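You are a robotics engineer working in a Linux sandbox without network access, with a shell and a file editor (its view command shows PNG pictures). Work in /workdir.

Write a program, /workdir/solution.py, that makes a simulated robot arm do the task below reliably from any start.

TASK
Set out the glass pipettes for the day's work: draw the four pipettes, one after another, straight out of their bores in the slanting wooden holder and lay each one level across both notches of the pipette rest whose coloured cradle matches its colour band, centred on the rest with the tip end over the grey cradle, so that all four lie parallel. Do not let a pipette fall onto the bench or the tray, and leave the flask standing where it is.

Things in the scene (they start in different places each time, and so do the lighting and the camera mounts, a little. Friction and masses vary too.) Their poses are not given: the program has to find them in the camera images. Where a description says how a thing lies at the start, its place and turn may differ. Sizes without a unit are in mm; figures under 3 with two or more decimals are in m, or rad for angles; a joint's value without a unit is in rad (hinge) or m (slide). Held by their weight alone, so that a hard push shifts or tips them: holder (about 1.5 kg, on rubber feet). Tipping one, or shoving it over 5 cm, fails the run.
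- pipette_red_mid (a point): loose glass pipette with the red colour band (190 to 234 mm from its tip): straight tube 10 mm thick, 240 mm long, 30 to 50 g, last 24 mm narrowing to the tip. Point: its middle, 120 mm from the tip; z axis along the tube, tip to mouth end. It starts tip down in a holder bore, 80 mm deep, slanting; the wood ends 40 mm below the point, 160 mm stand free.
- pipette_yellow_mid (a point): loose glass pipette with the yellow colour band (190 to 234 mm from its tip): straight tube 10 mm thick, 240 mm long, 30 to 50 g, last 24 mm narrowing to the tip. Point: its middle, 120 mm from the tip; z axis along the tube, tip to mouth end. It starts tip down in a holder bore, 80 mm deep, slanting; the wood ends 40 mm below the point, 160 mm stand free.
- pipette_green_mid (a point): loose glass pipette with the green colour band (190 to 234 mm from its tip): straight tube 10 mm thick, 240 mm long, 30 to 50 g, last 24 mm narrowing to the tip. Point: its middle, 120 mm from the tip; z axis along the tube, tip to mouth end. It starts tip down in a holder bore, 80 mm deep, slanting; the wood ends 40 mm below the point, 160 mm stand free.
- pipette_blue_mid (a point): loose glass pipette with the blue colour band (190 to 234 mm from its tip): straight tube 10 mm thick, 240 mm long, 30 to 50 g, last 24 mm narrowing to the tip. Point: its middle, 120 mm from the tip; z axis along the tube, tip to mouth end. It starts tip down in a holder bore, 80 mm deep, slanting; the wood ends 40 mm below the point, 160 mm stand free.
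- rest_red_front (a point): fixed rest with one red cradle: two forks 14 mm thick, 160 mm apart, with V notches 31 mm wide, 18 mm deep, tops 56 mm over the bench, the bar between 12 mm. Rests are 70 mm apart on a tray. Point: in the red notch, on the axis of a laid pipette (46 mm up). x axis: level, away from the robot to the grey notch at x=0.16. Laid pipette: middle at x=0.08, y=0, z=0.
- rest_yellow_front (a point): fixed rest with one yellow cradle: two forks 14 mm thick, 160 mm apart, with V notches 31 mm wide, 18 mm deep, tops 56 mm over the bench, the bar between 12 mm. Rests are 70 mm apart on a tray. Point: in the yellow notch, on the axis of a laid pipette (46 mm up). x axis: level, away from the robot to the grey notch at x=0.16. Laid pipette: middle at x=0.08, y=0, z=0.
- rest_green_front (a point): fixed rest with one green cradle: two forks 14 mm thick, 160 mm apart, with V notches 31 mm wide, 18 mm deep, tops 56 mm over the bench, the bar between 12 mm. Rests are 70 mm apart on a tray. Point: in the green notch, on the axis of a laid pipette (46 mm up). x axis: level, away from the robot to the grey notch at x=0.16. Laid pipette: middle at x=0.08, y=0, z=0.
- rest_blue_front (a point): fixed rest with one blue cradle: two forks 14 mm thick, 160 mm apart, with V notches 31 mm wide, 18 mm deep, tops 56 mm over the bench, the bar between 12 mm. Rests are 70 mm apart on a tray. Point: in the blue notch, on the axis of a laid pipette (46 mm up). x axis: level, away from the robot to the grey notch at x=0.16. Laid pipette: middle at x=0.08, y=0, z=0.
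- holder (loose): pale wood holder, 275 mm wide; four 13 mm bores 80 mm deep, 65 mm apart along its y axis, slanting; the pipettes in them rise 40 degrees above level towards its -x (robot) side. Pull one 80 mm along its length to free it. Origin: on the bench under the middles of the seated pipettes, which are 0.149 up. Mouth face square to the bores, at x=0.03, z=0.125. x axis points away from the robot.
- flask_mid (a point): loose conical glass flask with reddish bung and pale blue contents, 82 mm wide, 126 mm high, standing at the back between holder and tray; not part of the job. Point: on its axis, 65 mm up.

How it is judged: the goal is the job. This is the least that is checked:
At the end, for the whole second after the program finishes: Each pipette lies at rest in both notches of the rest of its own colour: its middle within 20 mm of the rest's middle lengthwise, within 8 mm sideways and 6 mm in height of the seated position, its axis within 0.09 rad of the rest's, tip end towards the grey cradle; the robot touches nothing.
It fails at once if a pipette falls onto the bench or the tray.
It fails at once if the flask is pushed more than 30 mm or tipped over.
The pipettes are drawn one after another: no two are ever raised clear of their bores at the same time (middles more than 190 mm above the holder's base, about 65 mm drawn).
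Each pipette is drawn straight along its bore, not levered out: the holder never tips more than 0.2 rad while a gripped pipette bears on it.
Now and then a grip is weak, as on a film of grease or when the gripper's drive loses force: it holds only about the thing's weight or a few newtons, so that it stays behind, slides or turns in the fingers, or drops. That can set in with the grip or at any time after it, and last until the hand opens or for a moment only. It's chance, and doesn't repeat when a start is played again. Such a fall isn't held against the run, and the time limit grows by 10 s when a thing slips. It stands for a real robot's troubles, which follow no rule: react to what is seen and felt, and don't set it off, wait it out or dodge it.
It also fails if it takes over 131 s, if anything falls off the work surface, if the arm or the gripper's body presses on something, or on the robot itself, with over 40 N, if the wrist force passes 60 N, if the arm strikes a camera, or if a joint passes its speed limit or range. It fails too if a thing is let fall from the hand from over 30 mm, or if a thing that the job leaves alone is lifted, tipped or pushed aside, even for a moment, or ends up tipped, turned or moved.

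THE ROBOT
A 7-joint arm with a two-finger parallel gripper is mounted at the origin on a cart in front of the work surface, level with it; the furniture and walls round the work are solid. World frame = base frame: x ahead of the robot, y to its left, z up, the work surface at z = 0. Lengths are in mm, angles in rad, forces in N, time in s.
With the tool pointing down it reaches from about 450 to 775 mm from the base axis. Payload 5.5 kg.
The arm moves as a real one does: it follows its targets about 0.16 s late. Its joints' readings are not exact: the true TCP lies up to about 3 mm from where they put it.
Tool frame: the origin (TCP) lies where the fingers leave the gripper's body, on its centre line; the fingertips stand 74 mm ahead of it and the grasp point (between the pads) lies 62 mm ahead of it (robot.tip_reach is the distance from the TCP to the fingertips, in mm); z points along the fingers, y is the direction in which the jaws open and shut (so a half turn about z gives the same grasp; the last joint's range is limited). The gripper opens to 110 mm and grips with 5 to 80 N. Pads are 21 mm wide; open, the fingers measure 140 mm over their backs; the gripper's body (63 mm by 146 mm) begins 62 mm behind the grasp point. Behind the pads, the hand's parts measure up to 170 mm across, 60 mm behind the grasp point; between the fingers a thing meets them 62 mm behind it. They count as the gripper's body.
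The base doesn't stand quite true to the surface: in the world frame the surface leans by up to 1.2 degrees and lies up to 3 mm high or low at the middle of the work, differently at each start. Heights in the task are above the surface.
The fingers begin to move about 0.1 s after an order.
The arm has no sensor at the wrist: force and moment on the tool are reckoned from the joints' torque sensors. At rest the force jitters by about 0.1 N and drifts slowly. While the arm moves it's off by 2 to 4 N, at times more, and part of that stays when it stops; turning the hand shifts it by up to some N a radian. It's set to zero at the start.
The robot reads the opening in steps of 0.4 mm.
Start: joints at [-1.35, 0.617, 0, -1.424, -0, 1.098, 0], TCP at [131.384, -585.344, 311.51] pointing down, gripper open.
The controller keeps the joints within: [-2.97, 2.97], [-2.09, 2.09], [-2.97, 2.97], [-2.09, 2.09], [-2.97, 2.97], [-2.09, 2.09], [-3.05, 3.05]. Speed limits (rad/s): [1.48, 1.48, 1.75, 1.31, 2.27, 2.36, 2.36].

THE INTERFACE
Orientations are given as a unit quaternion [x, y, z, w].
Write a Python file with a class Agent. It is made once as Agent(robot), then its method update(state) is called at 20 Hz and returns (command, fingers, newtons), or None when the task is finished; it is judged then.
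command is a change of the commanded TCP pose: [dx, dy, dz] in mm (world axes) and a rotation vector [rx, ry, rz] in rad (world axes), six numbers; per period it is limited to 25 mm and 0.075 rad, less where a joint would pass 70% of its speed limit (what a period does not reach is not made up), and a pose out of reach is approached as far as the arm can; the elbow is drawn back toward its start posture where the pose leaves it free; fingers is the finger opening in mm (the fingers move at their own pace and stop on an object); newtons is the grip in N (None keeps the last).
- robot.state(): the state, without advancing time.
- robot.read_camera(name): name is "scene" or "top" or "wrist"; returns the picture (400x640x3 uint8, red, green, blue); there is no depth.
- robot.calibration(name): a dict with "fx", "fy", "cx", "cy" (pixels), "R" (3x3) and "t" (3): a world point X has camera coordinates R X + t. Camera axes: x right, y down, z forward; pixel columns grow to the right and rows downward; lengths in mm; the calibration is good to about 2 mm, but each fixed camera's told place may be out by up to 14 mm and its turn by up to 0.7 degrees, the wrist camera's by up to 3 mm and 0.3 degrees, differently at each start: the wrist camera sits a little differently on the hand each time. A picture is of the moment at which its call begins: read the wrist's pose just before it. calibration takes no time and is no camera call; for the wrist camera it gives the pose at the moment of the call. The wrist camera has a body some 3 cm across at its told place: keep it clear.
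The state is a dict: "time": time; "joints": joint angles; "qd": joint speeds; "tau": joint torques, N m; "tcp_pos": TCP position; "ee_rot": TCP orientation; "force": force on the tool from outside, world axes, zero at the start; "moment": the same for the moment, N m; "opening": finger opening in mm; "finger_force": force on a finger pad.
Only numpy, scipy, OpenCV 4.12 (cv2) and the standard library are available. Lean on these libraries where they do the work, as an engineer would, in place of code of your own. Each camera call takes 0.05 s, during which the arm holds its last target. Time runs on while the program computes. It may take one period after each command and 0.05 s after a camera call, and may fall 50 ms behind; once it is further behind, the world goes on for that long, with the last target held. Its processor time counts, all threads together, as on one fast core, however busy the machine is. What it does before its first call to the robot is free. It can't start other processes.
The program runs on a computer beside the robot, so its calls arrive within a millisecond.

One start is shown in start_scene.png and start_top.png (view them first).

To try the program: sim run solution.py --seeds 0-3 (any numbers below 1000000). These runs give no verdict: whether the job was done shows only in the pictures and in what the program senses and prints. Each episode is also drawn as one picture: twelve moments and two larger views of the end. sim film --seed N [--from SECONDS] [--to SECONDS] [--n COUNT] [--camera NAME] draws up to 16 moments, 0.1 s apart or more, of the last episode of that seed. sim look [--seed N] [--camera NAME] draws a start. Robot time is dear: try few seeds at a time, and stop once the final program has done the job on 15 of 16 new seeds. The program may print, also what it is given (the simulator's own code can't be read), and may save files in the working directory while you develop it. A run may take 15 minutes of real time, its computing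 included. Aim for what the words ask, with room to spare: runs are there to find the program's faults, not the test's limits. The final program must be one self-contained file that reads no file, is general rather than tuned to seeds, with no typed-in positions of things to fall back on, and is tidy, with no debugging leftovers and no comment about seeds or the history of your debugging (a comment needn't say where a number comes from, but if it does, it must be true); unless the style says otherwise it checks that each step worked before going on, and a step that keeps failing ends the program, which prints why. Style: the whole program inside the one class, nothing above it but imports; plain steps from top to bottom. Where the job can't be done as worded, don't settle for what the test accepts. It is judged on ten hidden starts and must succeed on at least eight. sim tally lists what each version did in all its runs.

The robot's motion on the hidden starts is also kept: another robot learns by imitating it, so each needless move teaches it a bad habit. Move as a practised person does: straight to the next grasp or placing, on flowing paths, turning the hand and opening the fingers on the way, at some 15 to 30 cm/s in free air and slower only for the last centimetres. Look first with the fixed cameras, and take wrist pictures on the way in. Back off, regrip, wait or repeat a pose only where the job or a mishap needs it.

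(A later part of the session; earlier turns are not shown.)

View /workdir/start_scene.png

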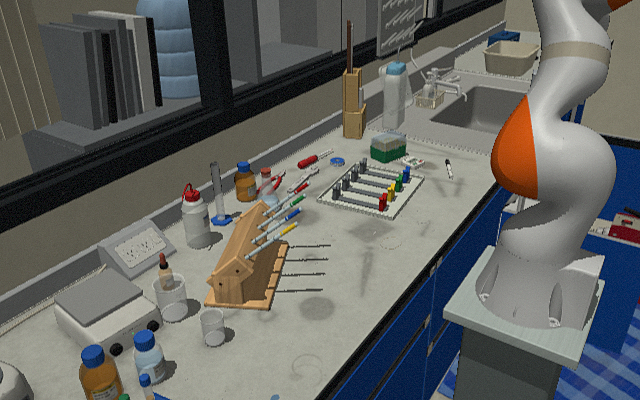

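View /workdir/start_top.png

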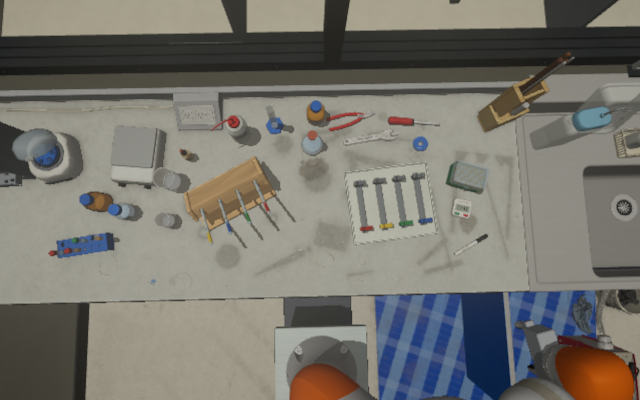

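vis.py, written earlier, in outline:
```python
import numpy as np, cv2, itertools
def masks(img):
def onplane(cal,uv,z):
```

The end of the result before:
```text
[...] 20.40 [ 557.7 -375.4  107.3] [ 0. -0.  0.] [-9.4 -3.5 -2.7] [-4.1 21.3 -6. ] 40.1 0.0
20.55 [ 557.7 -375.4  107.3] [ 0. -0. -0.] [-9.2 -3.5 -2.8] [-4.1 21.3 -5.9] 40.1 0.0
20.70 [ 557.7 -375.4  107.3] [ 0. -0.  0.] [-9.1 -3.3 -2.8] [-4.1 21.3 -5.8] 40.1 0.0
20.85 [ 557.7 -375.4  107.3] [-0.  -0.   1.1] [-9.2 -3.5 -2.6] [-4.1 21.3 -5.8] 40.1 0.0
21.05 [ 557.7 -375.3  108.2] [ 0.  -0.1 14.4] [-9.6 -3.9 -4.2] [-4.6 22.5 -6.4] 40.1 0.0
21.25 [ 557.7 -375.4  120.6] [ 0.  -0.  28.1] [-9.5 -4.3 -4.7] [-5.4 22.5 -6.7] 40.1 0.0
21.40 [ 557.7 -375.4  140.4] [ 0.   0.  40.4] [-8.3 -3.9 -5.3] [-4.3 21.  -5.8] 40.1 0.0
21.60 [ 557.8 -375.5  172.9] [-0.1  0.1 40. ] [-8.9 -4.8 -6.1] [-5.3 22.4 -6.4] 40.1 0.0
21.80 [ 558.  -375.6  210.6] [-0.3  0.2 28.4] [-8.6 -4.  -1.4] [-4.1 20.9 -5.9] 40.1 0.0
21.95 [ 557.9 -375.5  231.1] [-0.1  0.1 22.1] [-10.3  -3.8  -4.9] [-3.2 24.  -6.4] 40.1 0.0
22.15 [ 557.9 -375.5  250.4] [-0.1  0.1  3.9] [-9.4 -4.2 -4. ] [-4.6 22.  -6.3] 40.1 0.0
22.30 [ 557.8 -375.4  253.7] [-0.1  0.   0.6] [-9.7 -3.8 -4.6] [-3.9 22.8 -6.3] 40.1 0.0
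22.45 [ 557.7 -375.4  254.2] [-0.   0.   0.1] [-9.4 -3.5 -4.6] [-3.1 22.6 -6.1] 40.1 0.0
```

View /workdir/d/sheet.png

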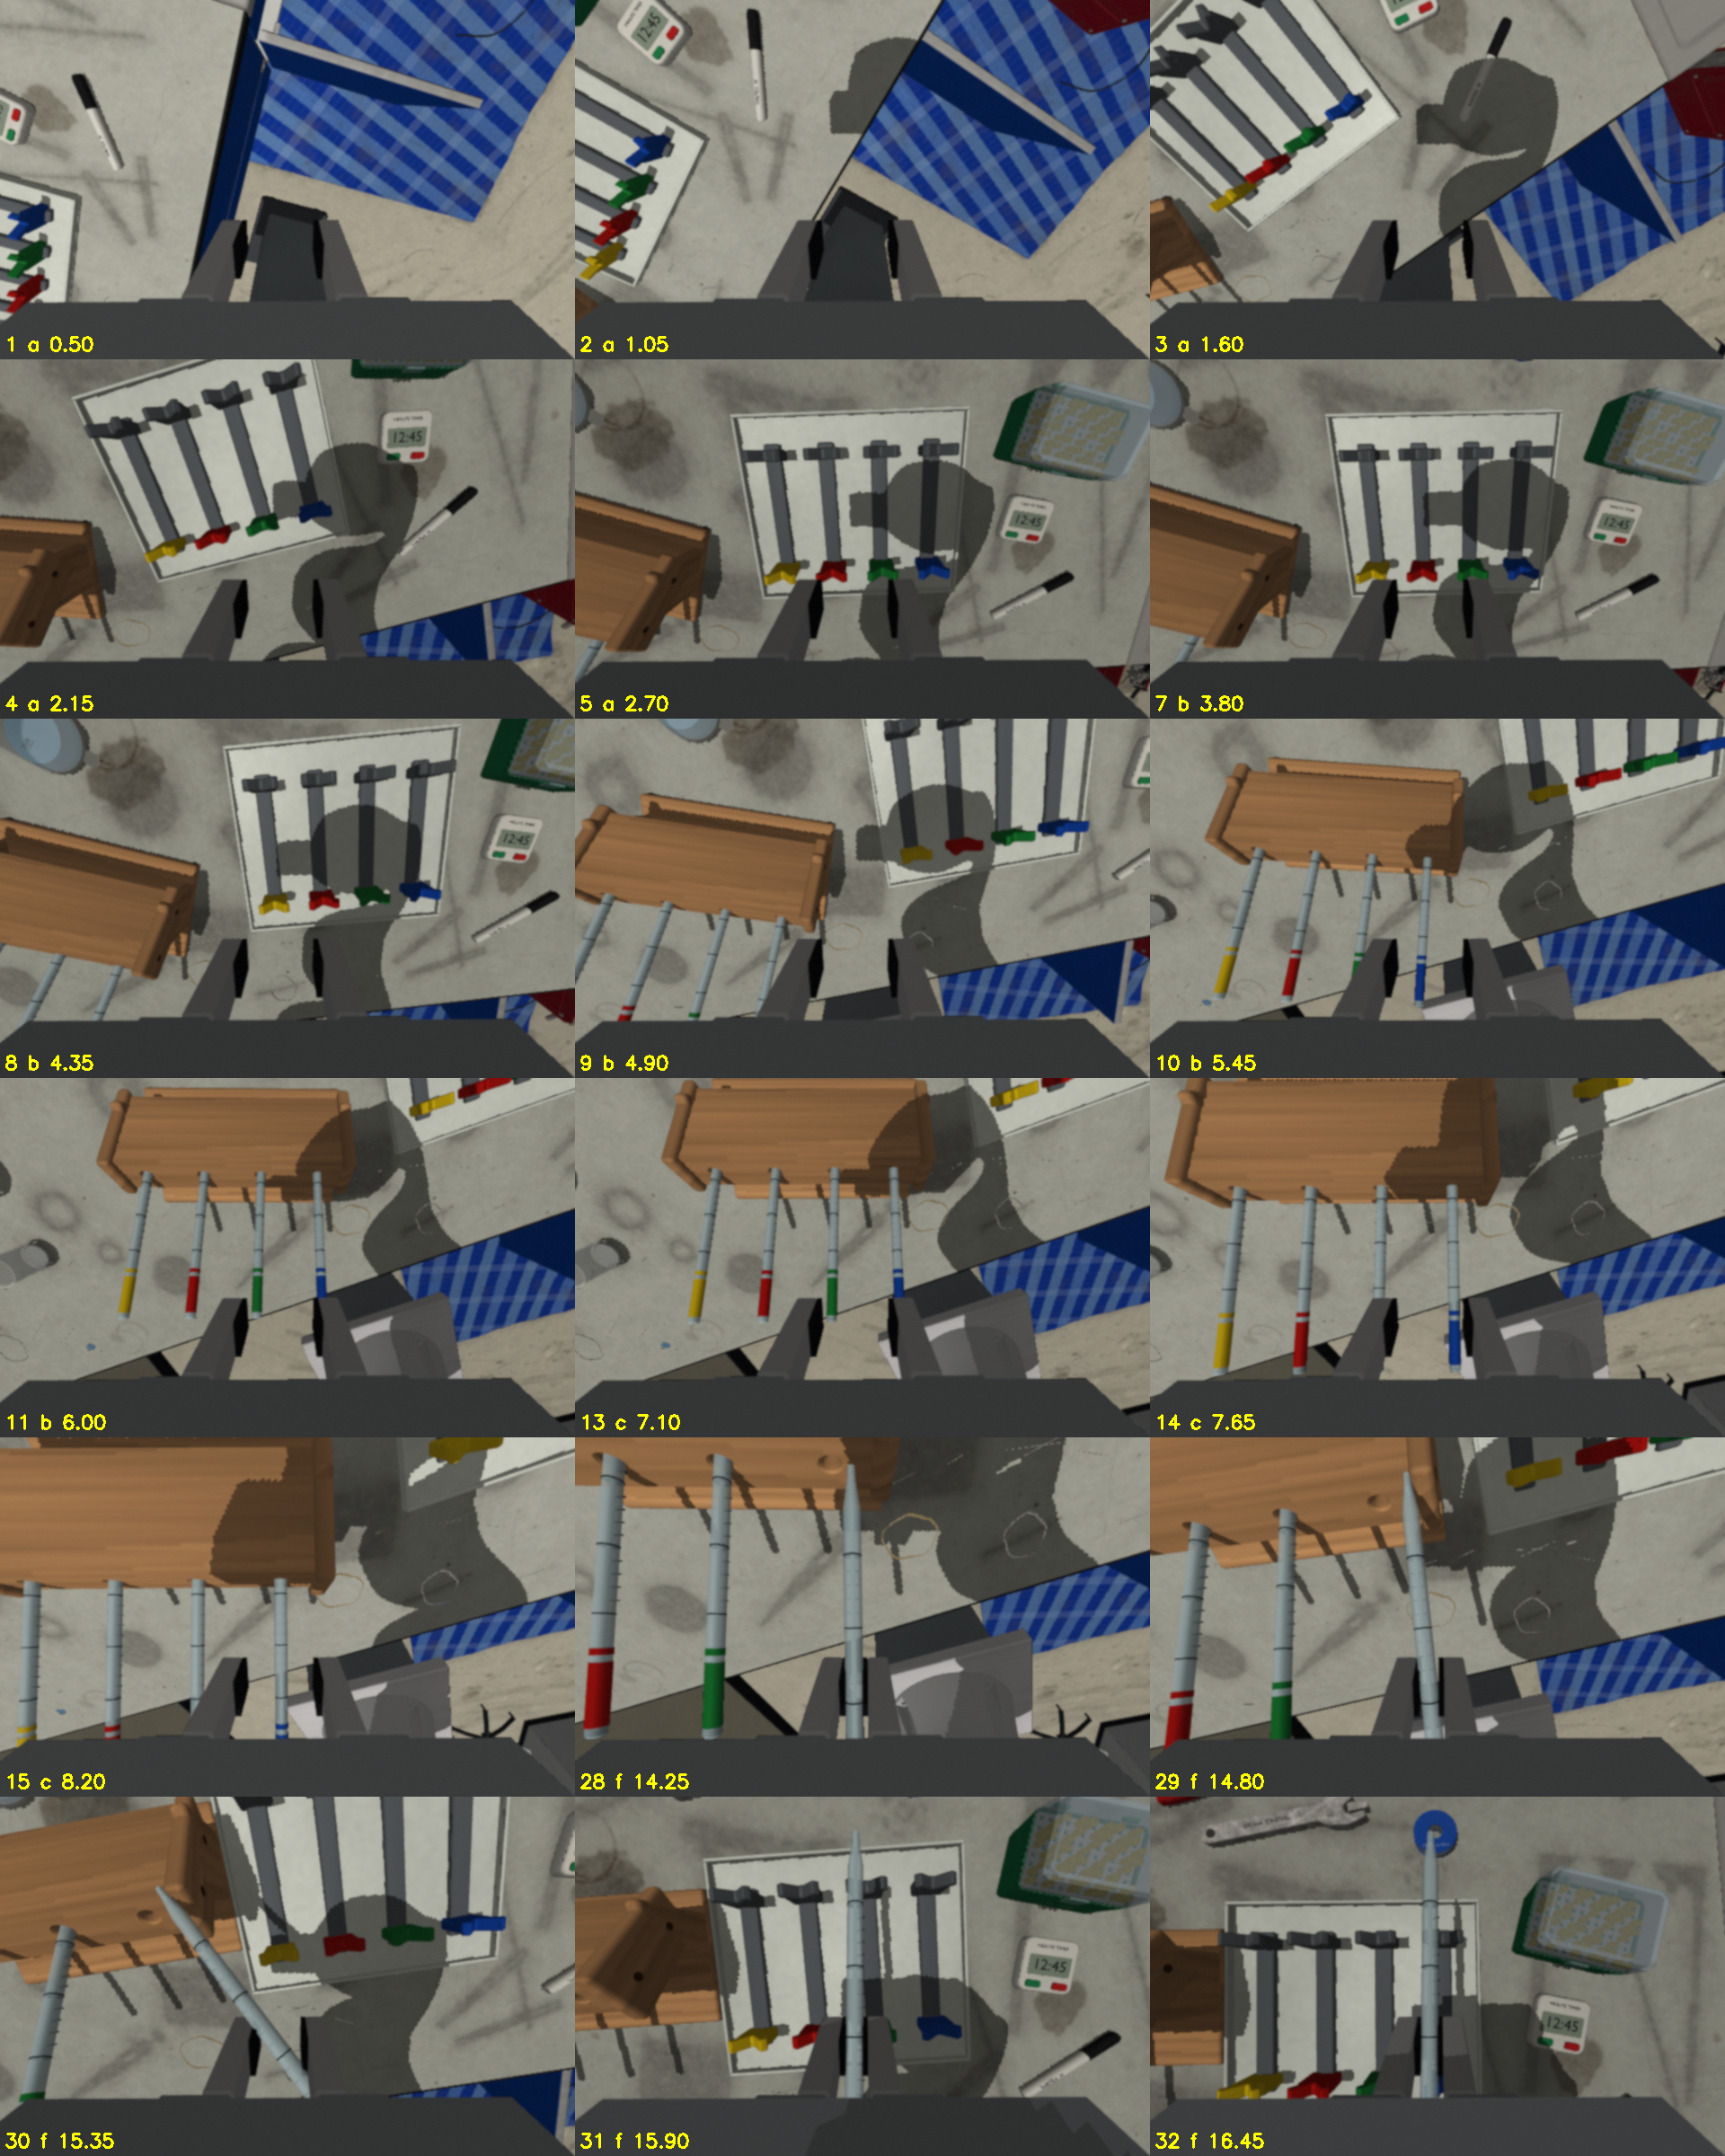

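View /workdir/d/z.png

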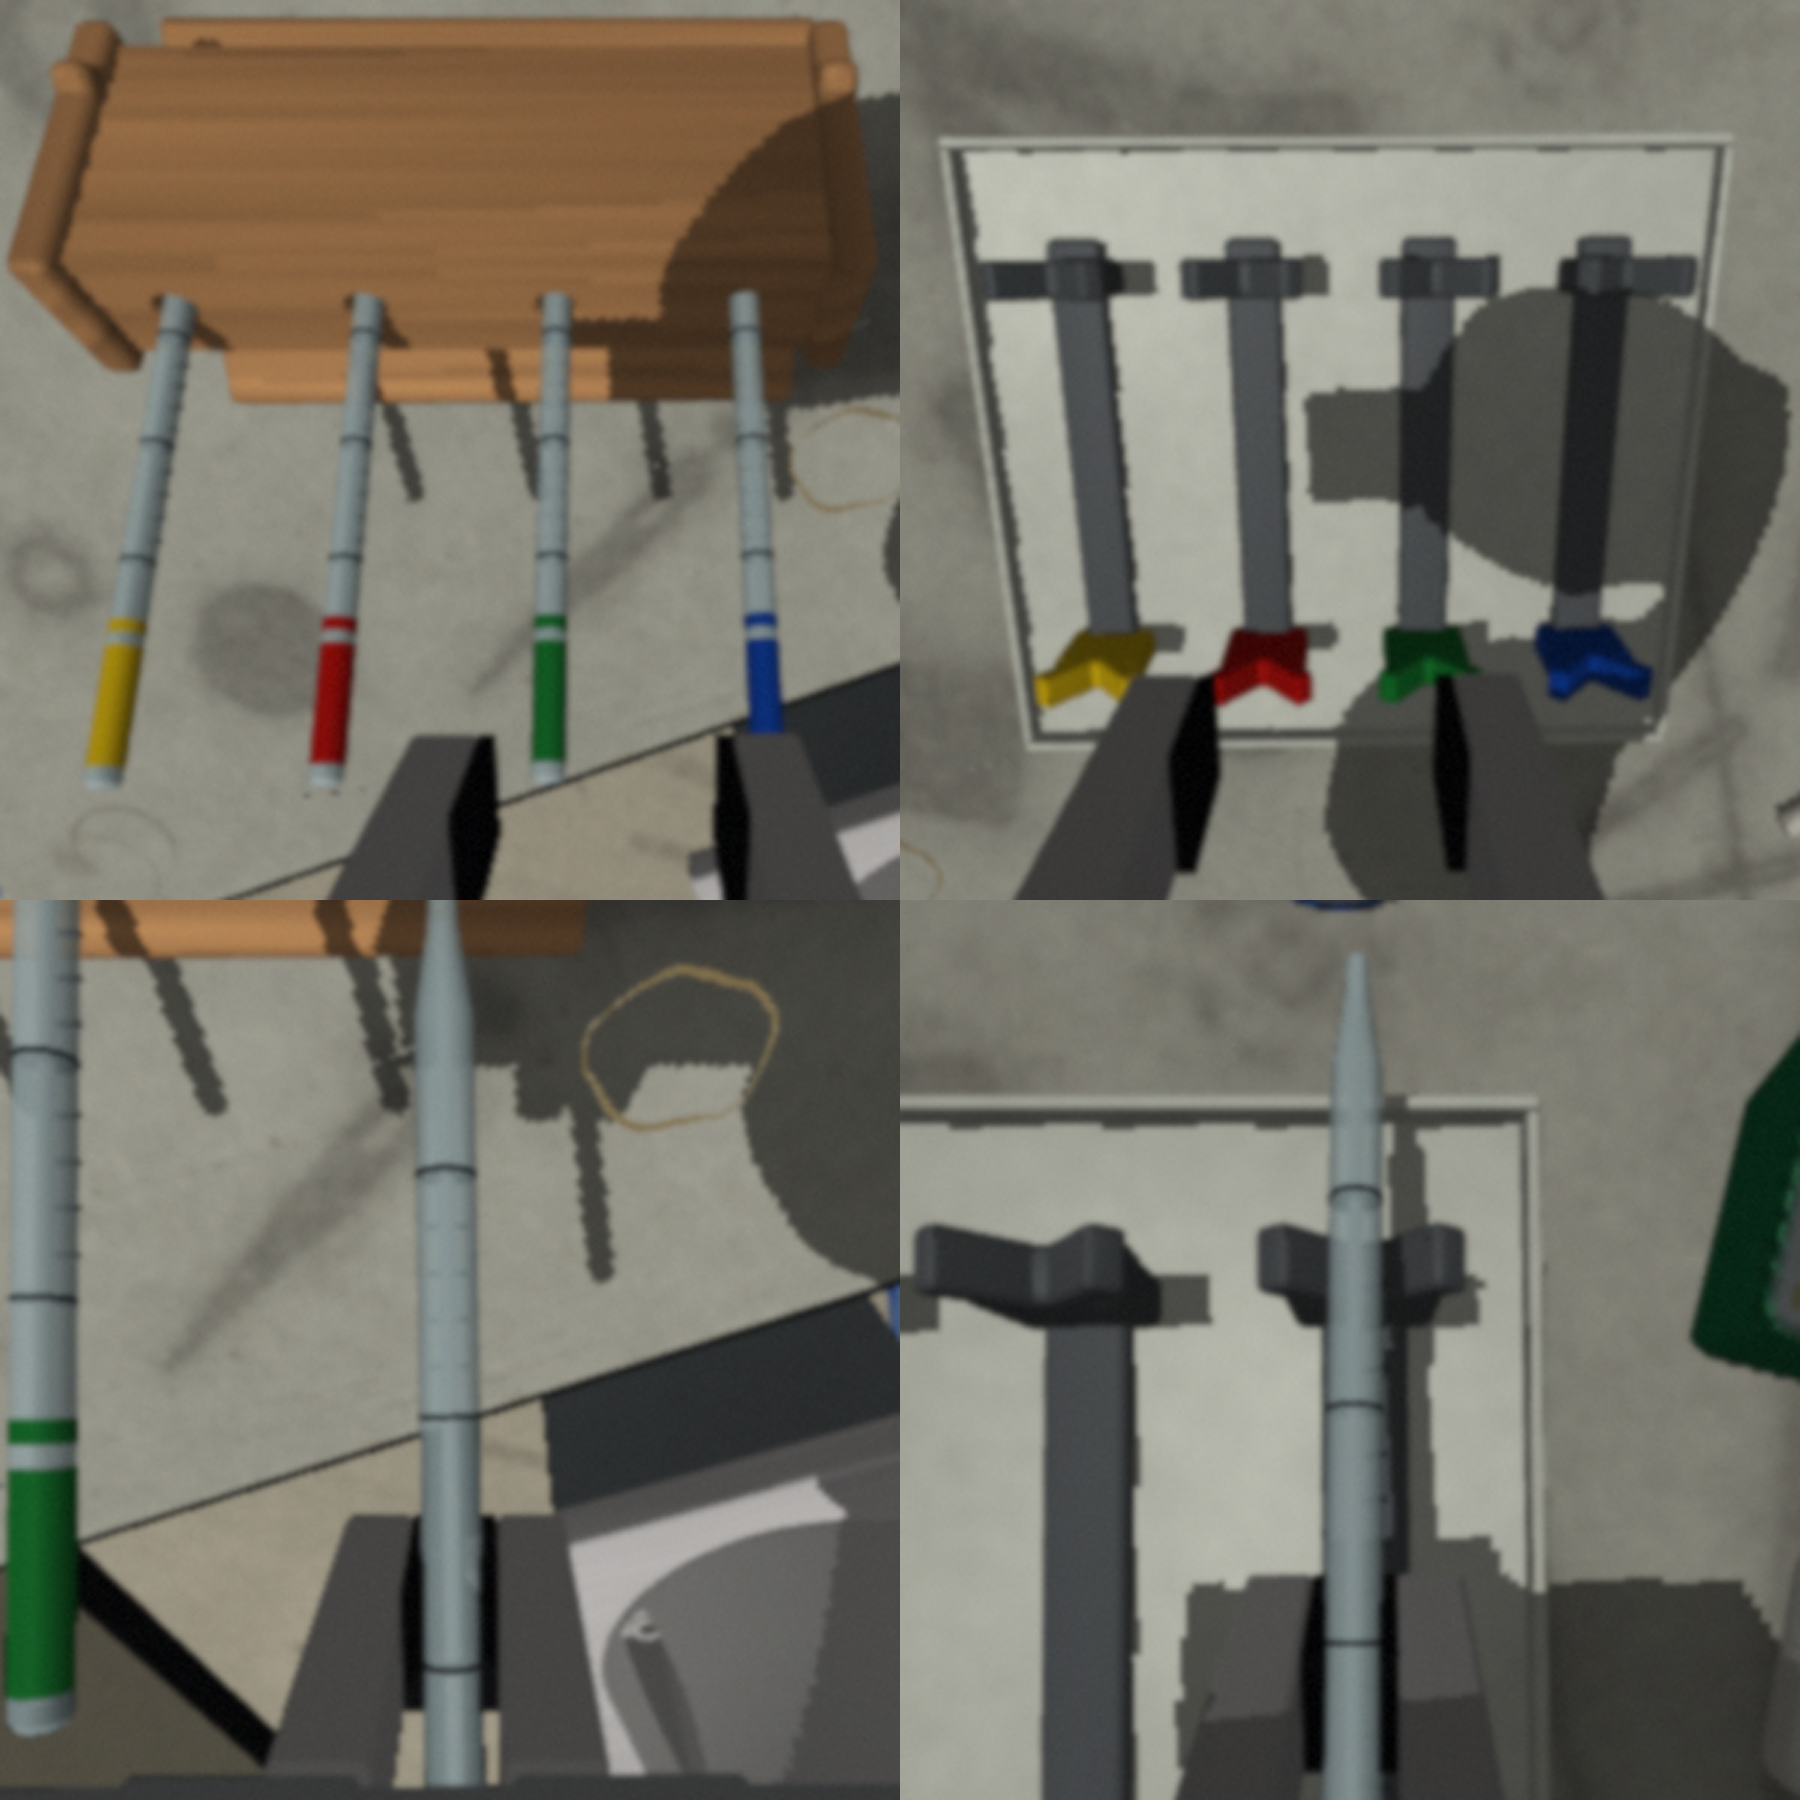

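```bash
cd /workdir; cat > an1.py <<'E'
import pickle,numpy as np,cv2
from vis import *
from scipy.optimize import least_squares
from scipy.spatial.transform import Rotation as Rot
from scipy import ndimage,signal
np.set_printoptions(precision=2,suppress=True,linewidth=200)
pics,log=pickle.load(open('d/ex1.pkl','rb'))
def proj(c,X,k=0):
    Y=X@c['R'].T+c['t'];n=Y[...,:2]/Y[...,2:];n=n*(1+k*(n**2).sum(-1,keepdims=True));return n*c['fx']+[c['cx'],c['cy']]
def blob(im,c,cal,X):
    n,lab,st,ce=cv2.connectedComponentsWithStats(masks(im)[c]);d=np.linalg.norm(ce[1:]-proj(cal,X),axis=1)+1e3*(st[1:,4]<150);i=d.argmin()+1
    return ce[i],st[i],d.min()
hy=-.393;hl=np.array([-np.sin(hy),np.cos(hy),0]);hx=np.array([hl[1],-hl[0],0]);a=-hx*np.cos(.698)+[0,0,np.sin(.698)]
cols=['blue','green','red','yellow']
def tri(obs,X0):
    f=lambda X:np.concatenate([proj(c,X)-u for c,u in obs]);r=least_squares(f,X0);return r.x,r.fun
for k,c in enumerate(cols):
    X0=np.array([422,149,210])+(k-1.5)*65*hl
    V={'blue':[10,14],'green':[11,12,13,25],'red':[10,11,12,13,14,25],'yellow':[10,11,12,13,14]}[c]
    obs=[(pics[i][3],blob(pics[i][4],c,pics[i][3],X0)[0]) for i in V];print(c,*tri(obs,X0))
for k,c in enumerate(cols):
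    X0=np.array([495,-267,40])+(k-1.5)*70*np.array([.056,1,0])
    obs=[(pics[i][3],blob(pics[i][4],c,pics[i][3],X0)[0]) for i in [2,3,4,7,8,9]];print(c,*tri(obs,X0))
# rings
obs=[]
for k,c in enumerate(cols):
  mid=np.array([422,149,210])+(k-1.5)*65*hl-96*a
  for i in [10,11,12,13,14,15,16,17,18,19]:
    cal,im=pics[i][3:];o=-cal['R'].T@cal['t'];side=np.cross(a,o-mid);side/=np.linalg.norm(side)
    s=np.arange(70,250,.25);w=np.arange(-15,15.1,.25)
    uv=proj(cal,mid+(s[:,None,None]-120)*a+w[None,:,None]*side).astype('f4')
    S=cv2.remap(im,uv,None,cv2.INTER_LINEAR).astype('f4')+4
    g=np.log(S[...,1]/S[...,0]);p=np.clip(g,0,.15)[60:360].mean(0);p=ndimage.uniform_filter1d(p,36);j=p.argmax()
    L=S[:,max(j-8,0):j+9].mean((1,2));d=1-L/ndimage.median_filter(L,29)
    pk=signal.find_peaks(d,.1)[0];print(c,i,w[j],s[pk],d[pk])
    for q in pk:
        for n,r in enumerate([90,130,170]):
            if abs(s[q]-r)<9 and 3<uv[q,j,0]<637 and uv[q,j,1]<325:obs.append((k,n,cal,uv[q,j]))
for useK in (0,1):
  def f(x):
    R=[]
    for k,n,cal,u in obs:
        m=x[5*k:5*k+3];y,p=x[5*k+3:5*k+5];ax=np.array([-np.cos(y)*np.cos(p),-np.sin(y)*np.cos(p),np.sin(p)])
        X=m+ax*(n-1)*x[20];v=-cal['R'].T@cal['t']-X;v-=ax*(v@ax);R.append(proj(cal,X+5*v/np.linalg.norm(v),x[21]*useK)-u)
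    return np.concatenate(R)
  x0=np.r_[np.concatenate([np.r_[np.array([422,149,210])+(k-1.5)*65*hl-86*a,hy,.698] for k in range(4)]),40,0]
  r=least_squares(f,x0,loss='soft_l1',f_scale=.5);X=r.x[:20].reshape(4,5);print(X[:,:3],np.degrees(X[:,3:]),r.x[20:]*100,np.median(abs(r.fun)),np.linalg.norm(np.diff(X[:,:3],axis=0),axis=1))
L=[pickle.load(open(f'd/start_{i}.pkl','rb'))['wrist'][0] for i in range(8)]
cv2.imwrite('d/z.png',np.vstack([cv2.resize(im[230:345,130:500,::-1],None,fx=2.4,fy=2.4) for im in L]).reshape(2,-1,888,3).transpose(1,0,2,3).reshape(-1,1776,3))
E
python3 an1.py
```

View /workdir/d/z.png

```text
blue [389.46  53.9  217.14] [-0.01  0.    0.01 -0.  ]
green [411.71 114.66 215.22] [ 0.3   0.09  0.19  0.56  0.27  0.26 -0.42 -0.49]
red [436.62 174.83 216.42] [ 0.48 -0.32  0.01  0.72  0.07  0.47  0.03  0.5   0.29 -1.14 -0.5   0.08]
yellow [462.11 233.05 218.99] [ 0.26 -0.3   0.04 -0.08 -0.02  0.11 -0.07  0.2  -0.16  0.1 ]
blue [ 492.98 -373.49   33.16] [-0.07 -0.23  0.67 -0.81 -0.91  0.28 -0.48  0.56 -0.01  0.59  0.14 -0.67]
green [ 496.46 -303.57   34.75] [-0.19 -0.35  0.2  -0.61  0.24  0.07 -0.42  0.33 -0.82  0.75  0.24 -0.39]
red [ 499.92 -233.98   36.26] [-0.37 -0.17  0.38 -0.77  0.18 -0.09 -0.19  0.76 -0.53  0.39 -0.22 -0.22]
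yellow [ 503.59 -164.22   37.21] [-0.35  0.07  0.38 -0.93  0.   -0.19  0.26  1.09 -0.3   0.28 -0.66 -0.28]
blue 10 -1.25 [ 85.   126.5  168.25 190.5 ] [0.14 0.15 0.18 0.32]
blue 11 -2.5 [ 83.5  125.25 167.   189.  ] [0.14 0.15 0.17 0.3 ]
blue 12 -2.5 [ 83.25 125.   166.75 189.  ] [0.14 0.16 0.19 0.31]
blue 13 -2.5 [ 83.  125.5 167.  189. ] [0.16 0.17 0.19 0.32]
blue 14 -2.25 [ 85.  127.5 169.  192.  249. ] [0.23 0.21 0.21 0.3  0.17]
blue 15 -1.75 [ 88.   130.5  173.   195.75] [0.27 0.25 0.25 0.32]
blue 16 -1.5 [ 88.75 131.   173.25] [0.26 0.22 0.27]
blue 17 -1.5 [ 73.75  88.75 131.   173.75] [0.11 0.29 0.31 0.28]
blue 18 -2.0 [ 75.75  89.5  132.75] [0.12 0.32 0.35]
blue 19 -1.75 [ 76.    89.5  133.25] [0.12 0.38 0.39]
green 10 0.25 [ 86.   127.75 169.   191.5 ] [0.15 0.17 0.18 0.41]
green 11 -0.75 [ 84.   125.75 167.25 189.5  240.5 ] [0.13 0.15 0.17 0.41 0.22]
green 12 -1.0 [ 83.   125.   166.75 189.   241.75] [0.14 0.16 0.18 0.38 0.32]
green 13 -0.75 [ 83.75 125.5  167.25 190.  ] [0.16 0.17 0.17 0.38]
green 14 -0.25 [ 86.   127.75 170.  ] [0.21 0.23 0.19]
green 15 0.75 [ 88.75 131.25 173.5 ] [0.27 0.25 0.26]
green 16 1.0 [ 89.5  131.75 174.25] [0.24 0.22 0.25]
green 17 1.25 [ 89.5  131.75 174.75] [0.27 0.29 0.28]
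green 18 1.5 [ 90.   133.25] [0.32 0.36]
green 19 1.75 [ 90.25 133.5 ] [0.33 0.37]
red 10 2.0 [ 87.   128.5  170.25 192.5  249.25] [0.13 0.16 0.17 0.37 0.38]
red 11 0.75 [ 84.5  126.5  168.   190.25] [0.13 0.16 0.18 0.35]
red 12 0.75 [ 84.25 126.25 167.75 190.  ] [0.13 0.15 0.18 0.35]
red 13 0.75 [ 84.5  126.5  168.25 190.25] [0.15 0.16 0.18 0.35]
red 14 2.0 [ 87.   129.   170.75 193.5 ] [0.22 0.24 0.25 0.4 ]
red 15 3.0 [ 89.75 131.75 173.75 196.75] [0.26 0.22 0.27 0.35]
red 16 3.25 [ 90.   132.   174.25] [0.26 0.25 0.26]
red 17 3.5 [ 90.25 132.25 174.5 ] [0.28 0.29 0.29]
red 18 4.0 [ 90.75 133.25] [0.33 0.37]
red 19 4.25 [ 91.  133.5] [0.33 0.38]
yellow 10 3.5 [ 88.5  129.75 170.75 193.25] [0.14 0.16 0.19 0.12]
yellow 11 2.5 [ 86.  127.5 169.  191. ] [0.15 0.16 0.17 0.12]
yellow 12 2.5 [ 85.75 127.25 168.75 191.25] [0.13 0.16 0.18 0.11]
yellow 13 2.75 [ 86.25 127.75 169.25 191.5 ] [0.14 0.16 0.18 0.12]
yellow 14 3.75 [ 88.25 130.   171.5  194.25] [0.21 0.22 0.23 0.12]
yellow 15 4.75 [ 90.75 132.5  174.   196.75] [0.24 0.24 0.29 0.11]
yellow 16 5.0 [ 90.75 132.5  174.5  197.25] [0.26 0.27 0.28 0.1 ]
yellow 17 3.5 [ 91.25 132.75 174.5 ] [0.29 0.3  0.29]
yellow 18 -15.0 [] []
yellow 19 -15.0 [] []
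[[448.11  30.55 158.55]
 [473.21  91.06 159.7 ]
 [498.19 151.33 160.69]
 [522.58 212.   160.98]] [[-22.63  40.03]
 [-22.22  40.62]
 [-22.37  40.04]
 [-21.97  40.53]] [4021.01    0.  ] 0.24239398451994276 [65.52 65.25 65.39]
[[448.07  30.57 158.45]
 [473.03  91.11 159.38]
 [497.56 151.66 159.63]
 [521.88 212.3  159.6 ]] [[-22.61  39.98]
 [-22.24  40.5 ]
 [-22.38  40.08]
 [-22.31  40.1 ]] [4017.11    1.  ] 0.18855440050478478 [65.49 65.33 65.33]
```

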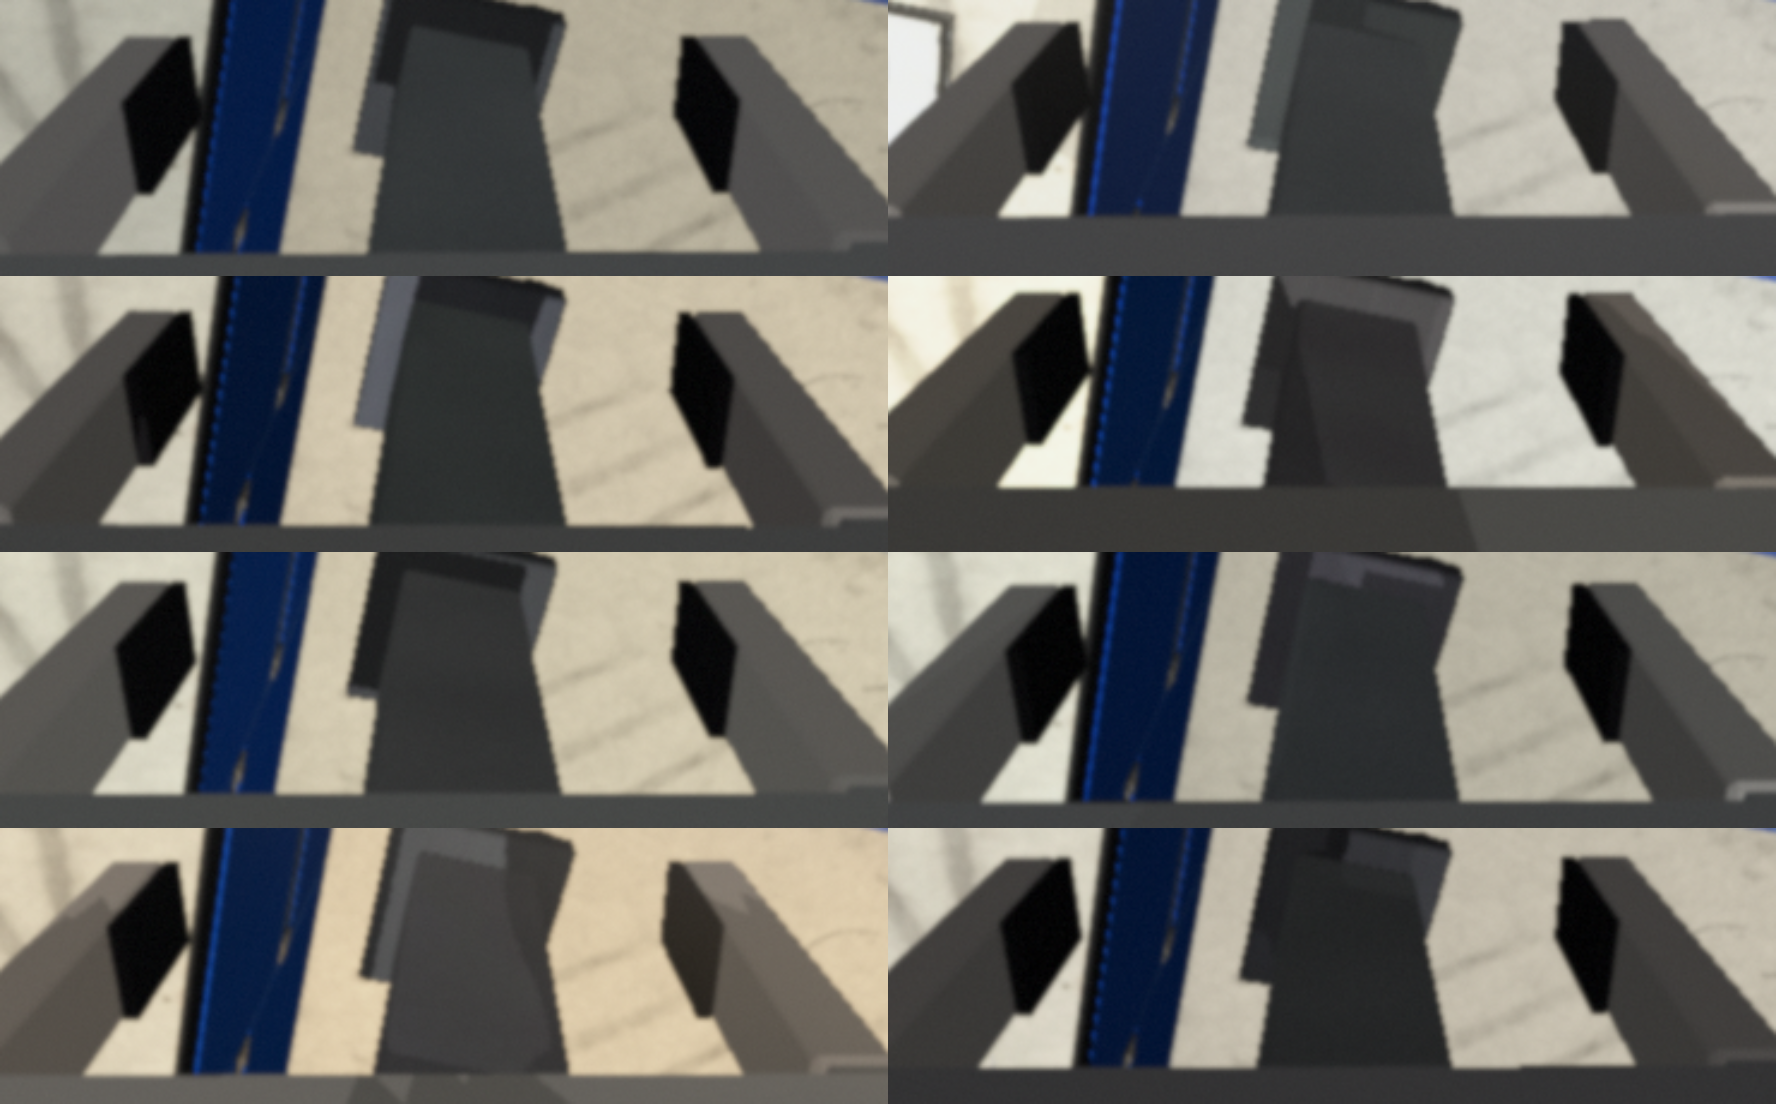

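```bash
cd /workdir; cat > an2.py <<'E'
import pickle,numpy as np,cv2,itertools,time
from scipy.optimize import minimize,least_squares
from scipy.spatial.transform import Rotation as Rot
from scipy import ndimage
np.set_printoptions(precision=2,suppress=True,linewidth=200)
def proj(c,X):
    Y=X@c['R'].T+c['t'];return Y[...,:2]/Y[...,2:]*c['fx']+[c['cx'],c['cy']]
def fit(d,L,T):
    im,c=d['wrist'];st=d['st'];Rt=Rot.from_quat(st['ee_rot']).as_matrix()
    c=dict(c,R=c['R']@Rt,t=c['R']@st['tcp_pos']+c['t']);g=np.log(cv2.GaussianBlur(im.mean(2),(0,0),.7)+40)
    h=st['opening']/2;P=[];N=[]
    for sg in(-1,1):
        X=np.array(list(itertools.product((-10.5,10.5),(sg*h,sg*(h+T)),(74-L,74))));uv=proj(c,X)
        i=cv2.convexHull(uv.astype('f4'),returnPoints=False)[:,0]
        for a,b in zip(i,np.roll(i,-1)):
            e=uv[b]-uv[a];n=int(np.linalg.norm(e)/4)
            for u in (np.arange(n)+.5)/max(n,1):P.append(X[a]+u*(X[b]-X[a]));N.append(np.array([e[1],-e[0]])/np.linalg.norm(e))
    P=np.array(P);N=np.array(N)
    def sc(D):
        uv=proj(c,P-D[:,None]);f=lambda q:ndimage.map_coordinates(g,[q[...,1],q[...,0]],order=1)
        return (f(uv+1.2*N)-f(uv-1.2*N)).mean(1)
    G=np.array(list(itertools.product(np.linspace(-1,1,9),repeat=3)));b=np.zeros(3)
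    for r in(4,1,.3):
        D=b+r*G;s=sc(D);b=D[s.argmax()]
    return b,s.max()
D=[pickle.load(open(f'd/start_{i}.pkl','rb')) for i in range(8)]
for L in(22,24,25,26,28):
  for T in (1.5,2,2.5,3):
    r=[fit(d,L,T) for d in D];print(L,T,np.mean([x[1] for x in r]).round(3),np.mean([x[0] for x in r],0))
print(np.array([fit(d,24,2)[0] for d in D]))
pics,log=pickle.load(open('d/ex1.pkl','rb'))
cv2.imwrite('d/z.png',np.vstack([cv2.resize(pics[i][4][:240,:400,::-1],None,fx=4,fy=4) for i in (9,12)]))
E
python3 an2.py
```

View /workdir/d/z.png

```text
22 1.5 0.567 [0.9  1.58 1.61]
22 2 0.557 [0.63 1.61 1.61]
22 2.5 0.562 [0.36 1.65 2.27]
22 3 0.573 [0.16 1.57 2.73]
24 1.5 0.58 [0.92 1.64 2.38]
24 2 0.63 [0.67 1.61 2.67]
24 2.5 0.659 [0.37 1.54 2.23]
24 3 0.648 [0.09 1.49 1.76]
25 1.5 0.631 [0.93 1.62 2.61]
25 2 0.672 [0.73 1.57 2.14]
25 2.5 0.678 [0.4  1.54 1.64]
25 3 0.645 [0.15 1.52 1.17]
26 1.5 0.671 [0.96 1.59 2.1 ]
26 2 0.687 [0.75 1.57 1.55]
26 2.5 0.666 [0.42 1.53 1.06]
26 3 0.613 [0.2 1.5 0.6]
28 1.5 0.66 [0.94 1.61 0.97]
28 2 0.623 [0.73 1.56 0.22]
28 2.5 0.564 [ 0.46  1.55 -0.27]
28 3 0.499 [0.27 1.55 0.05]
[[-0.68  2.5   3.65]
 [-1.18  2.    2.15]
 [ 1.18  1.68  3.67]
 [-0.25 -0.42  3.1 ]
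 [ 1.32  1.57  0.07]
 [ 3.17  2.25  1.07]
 [ 0.93  2.5   4.6 ]
 [ 0.82  0.82  3.08]]
```

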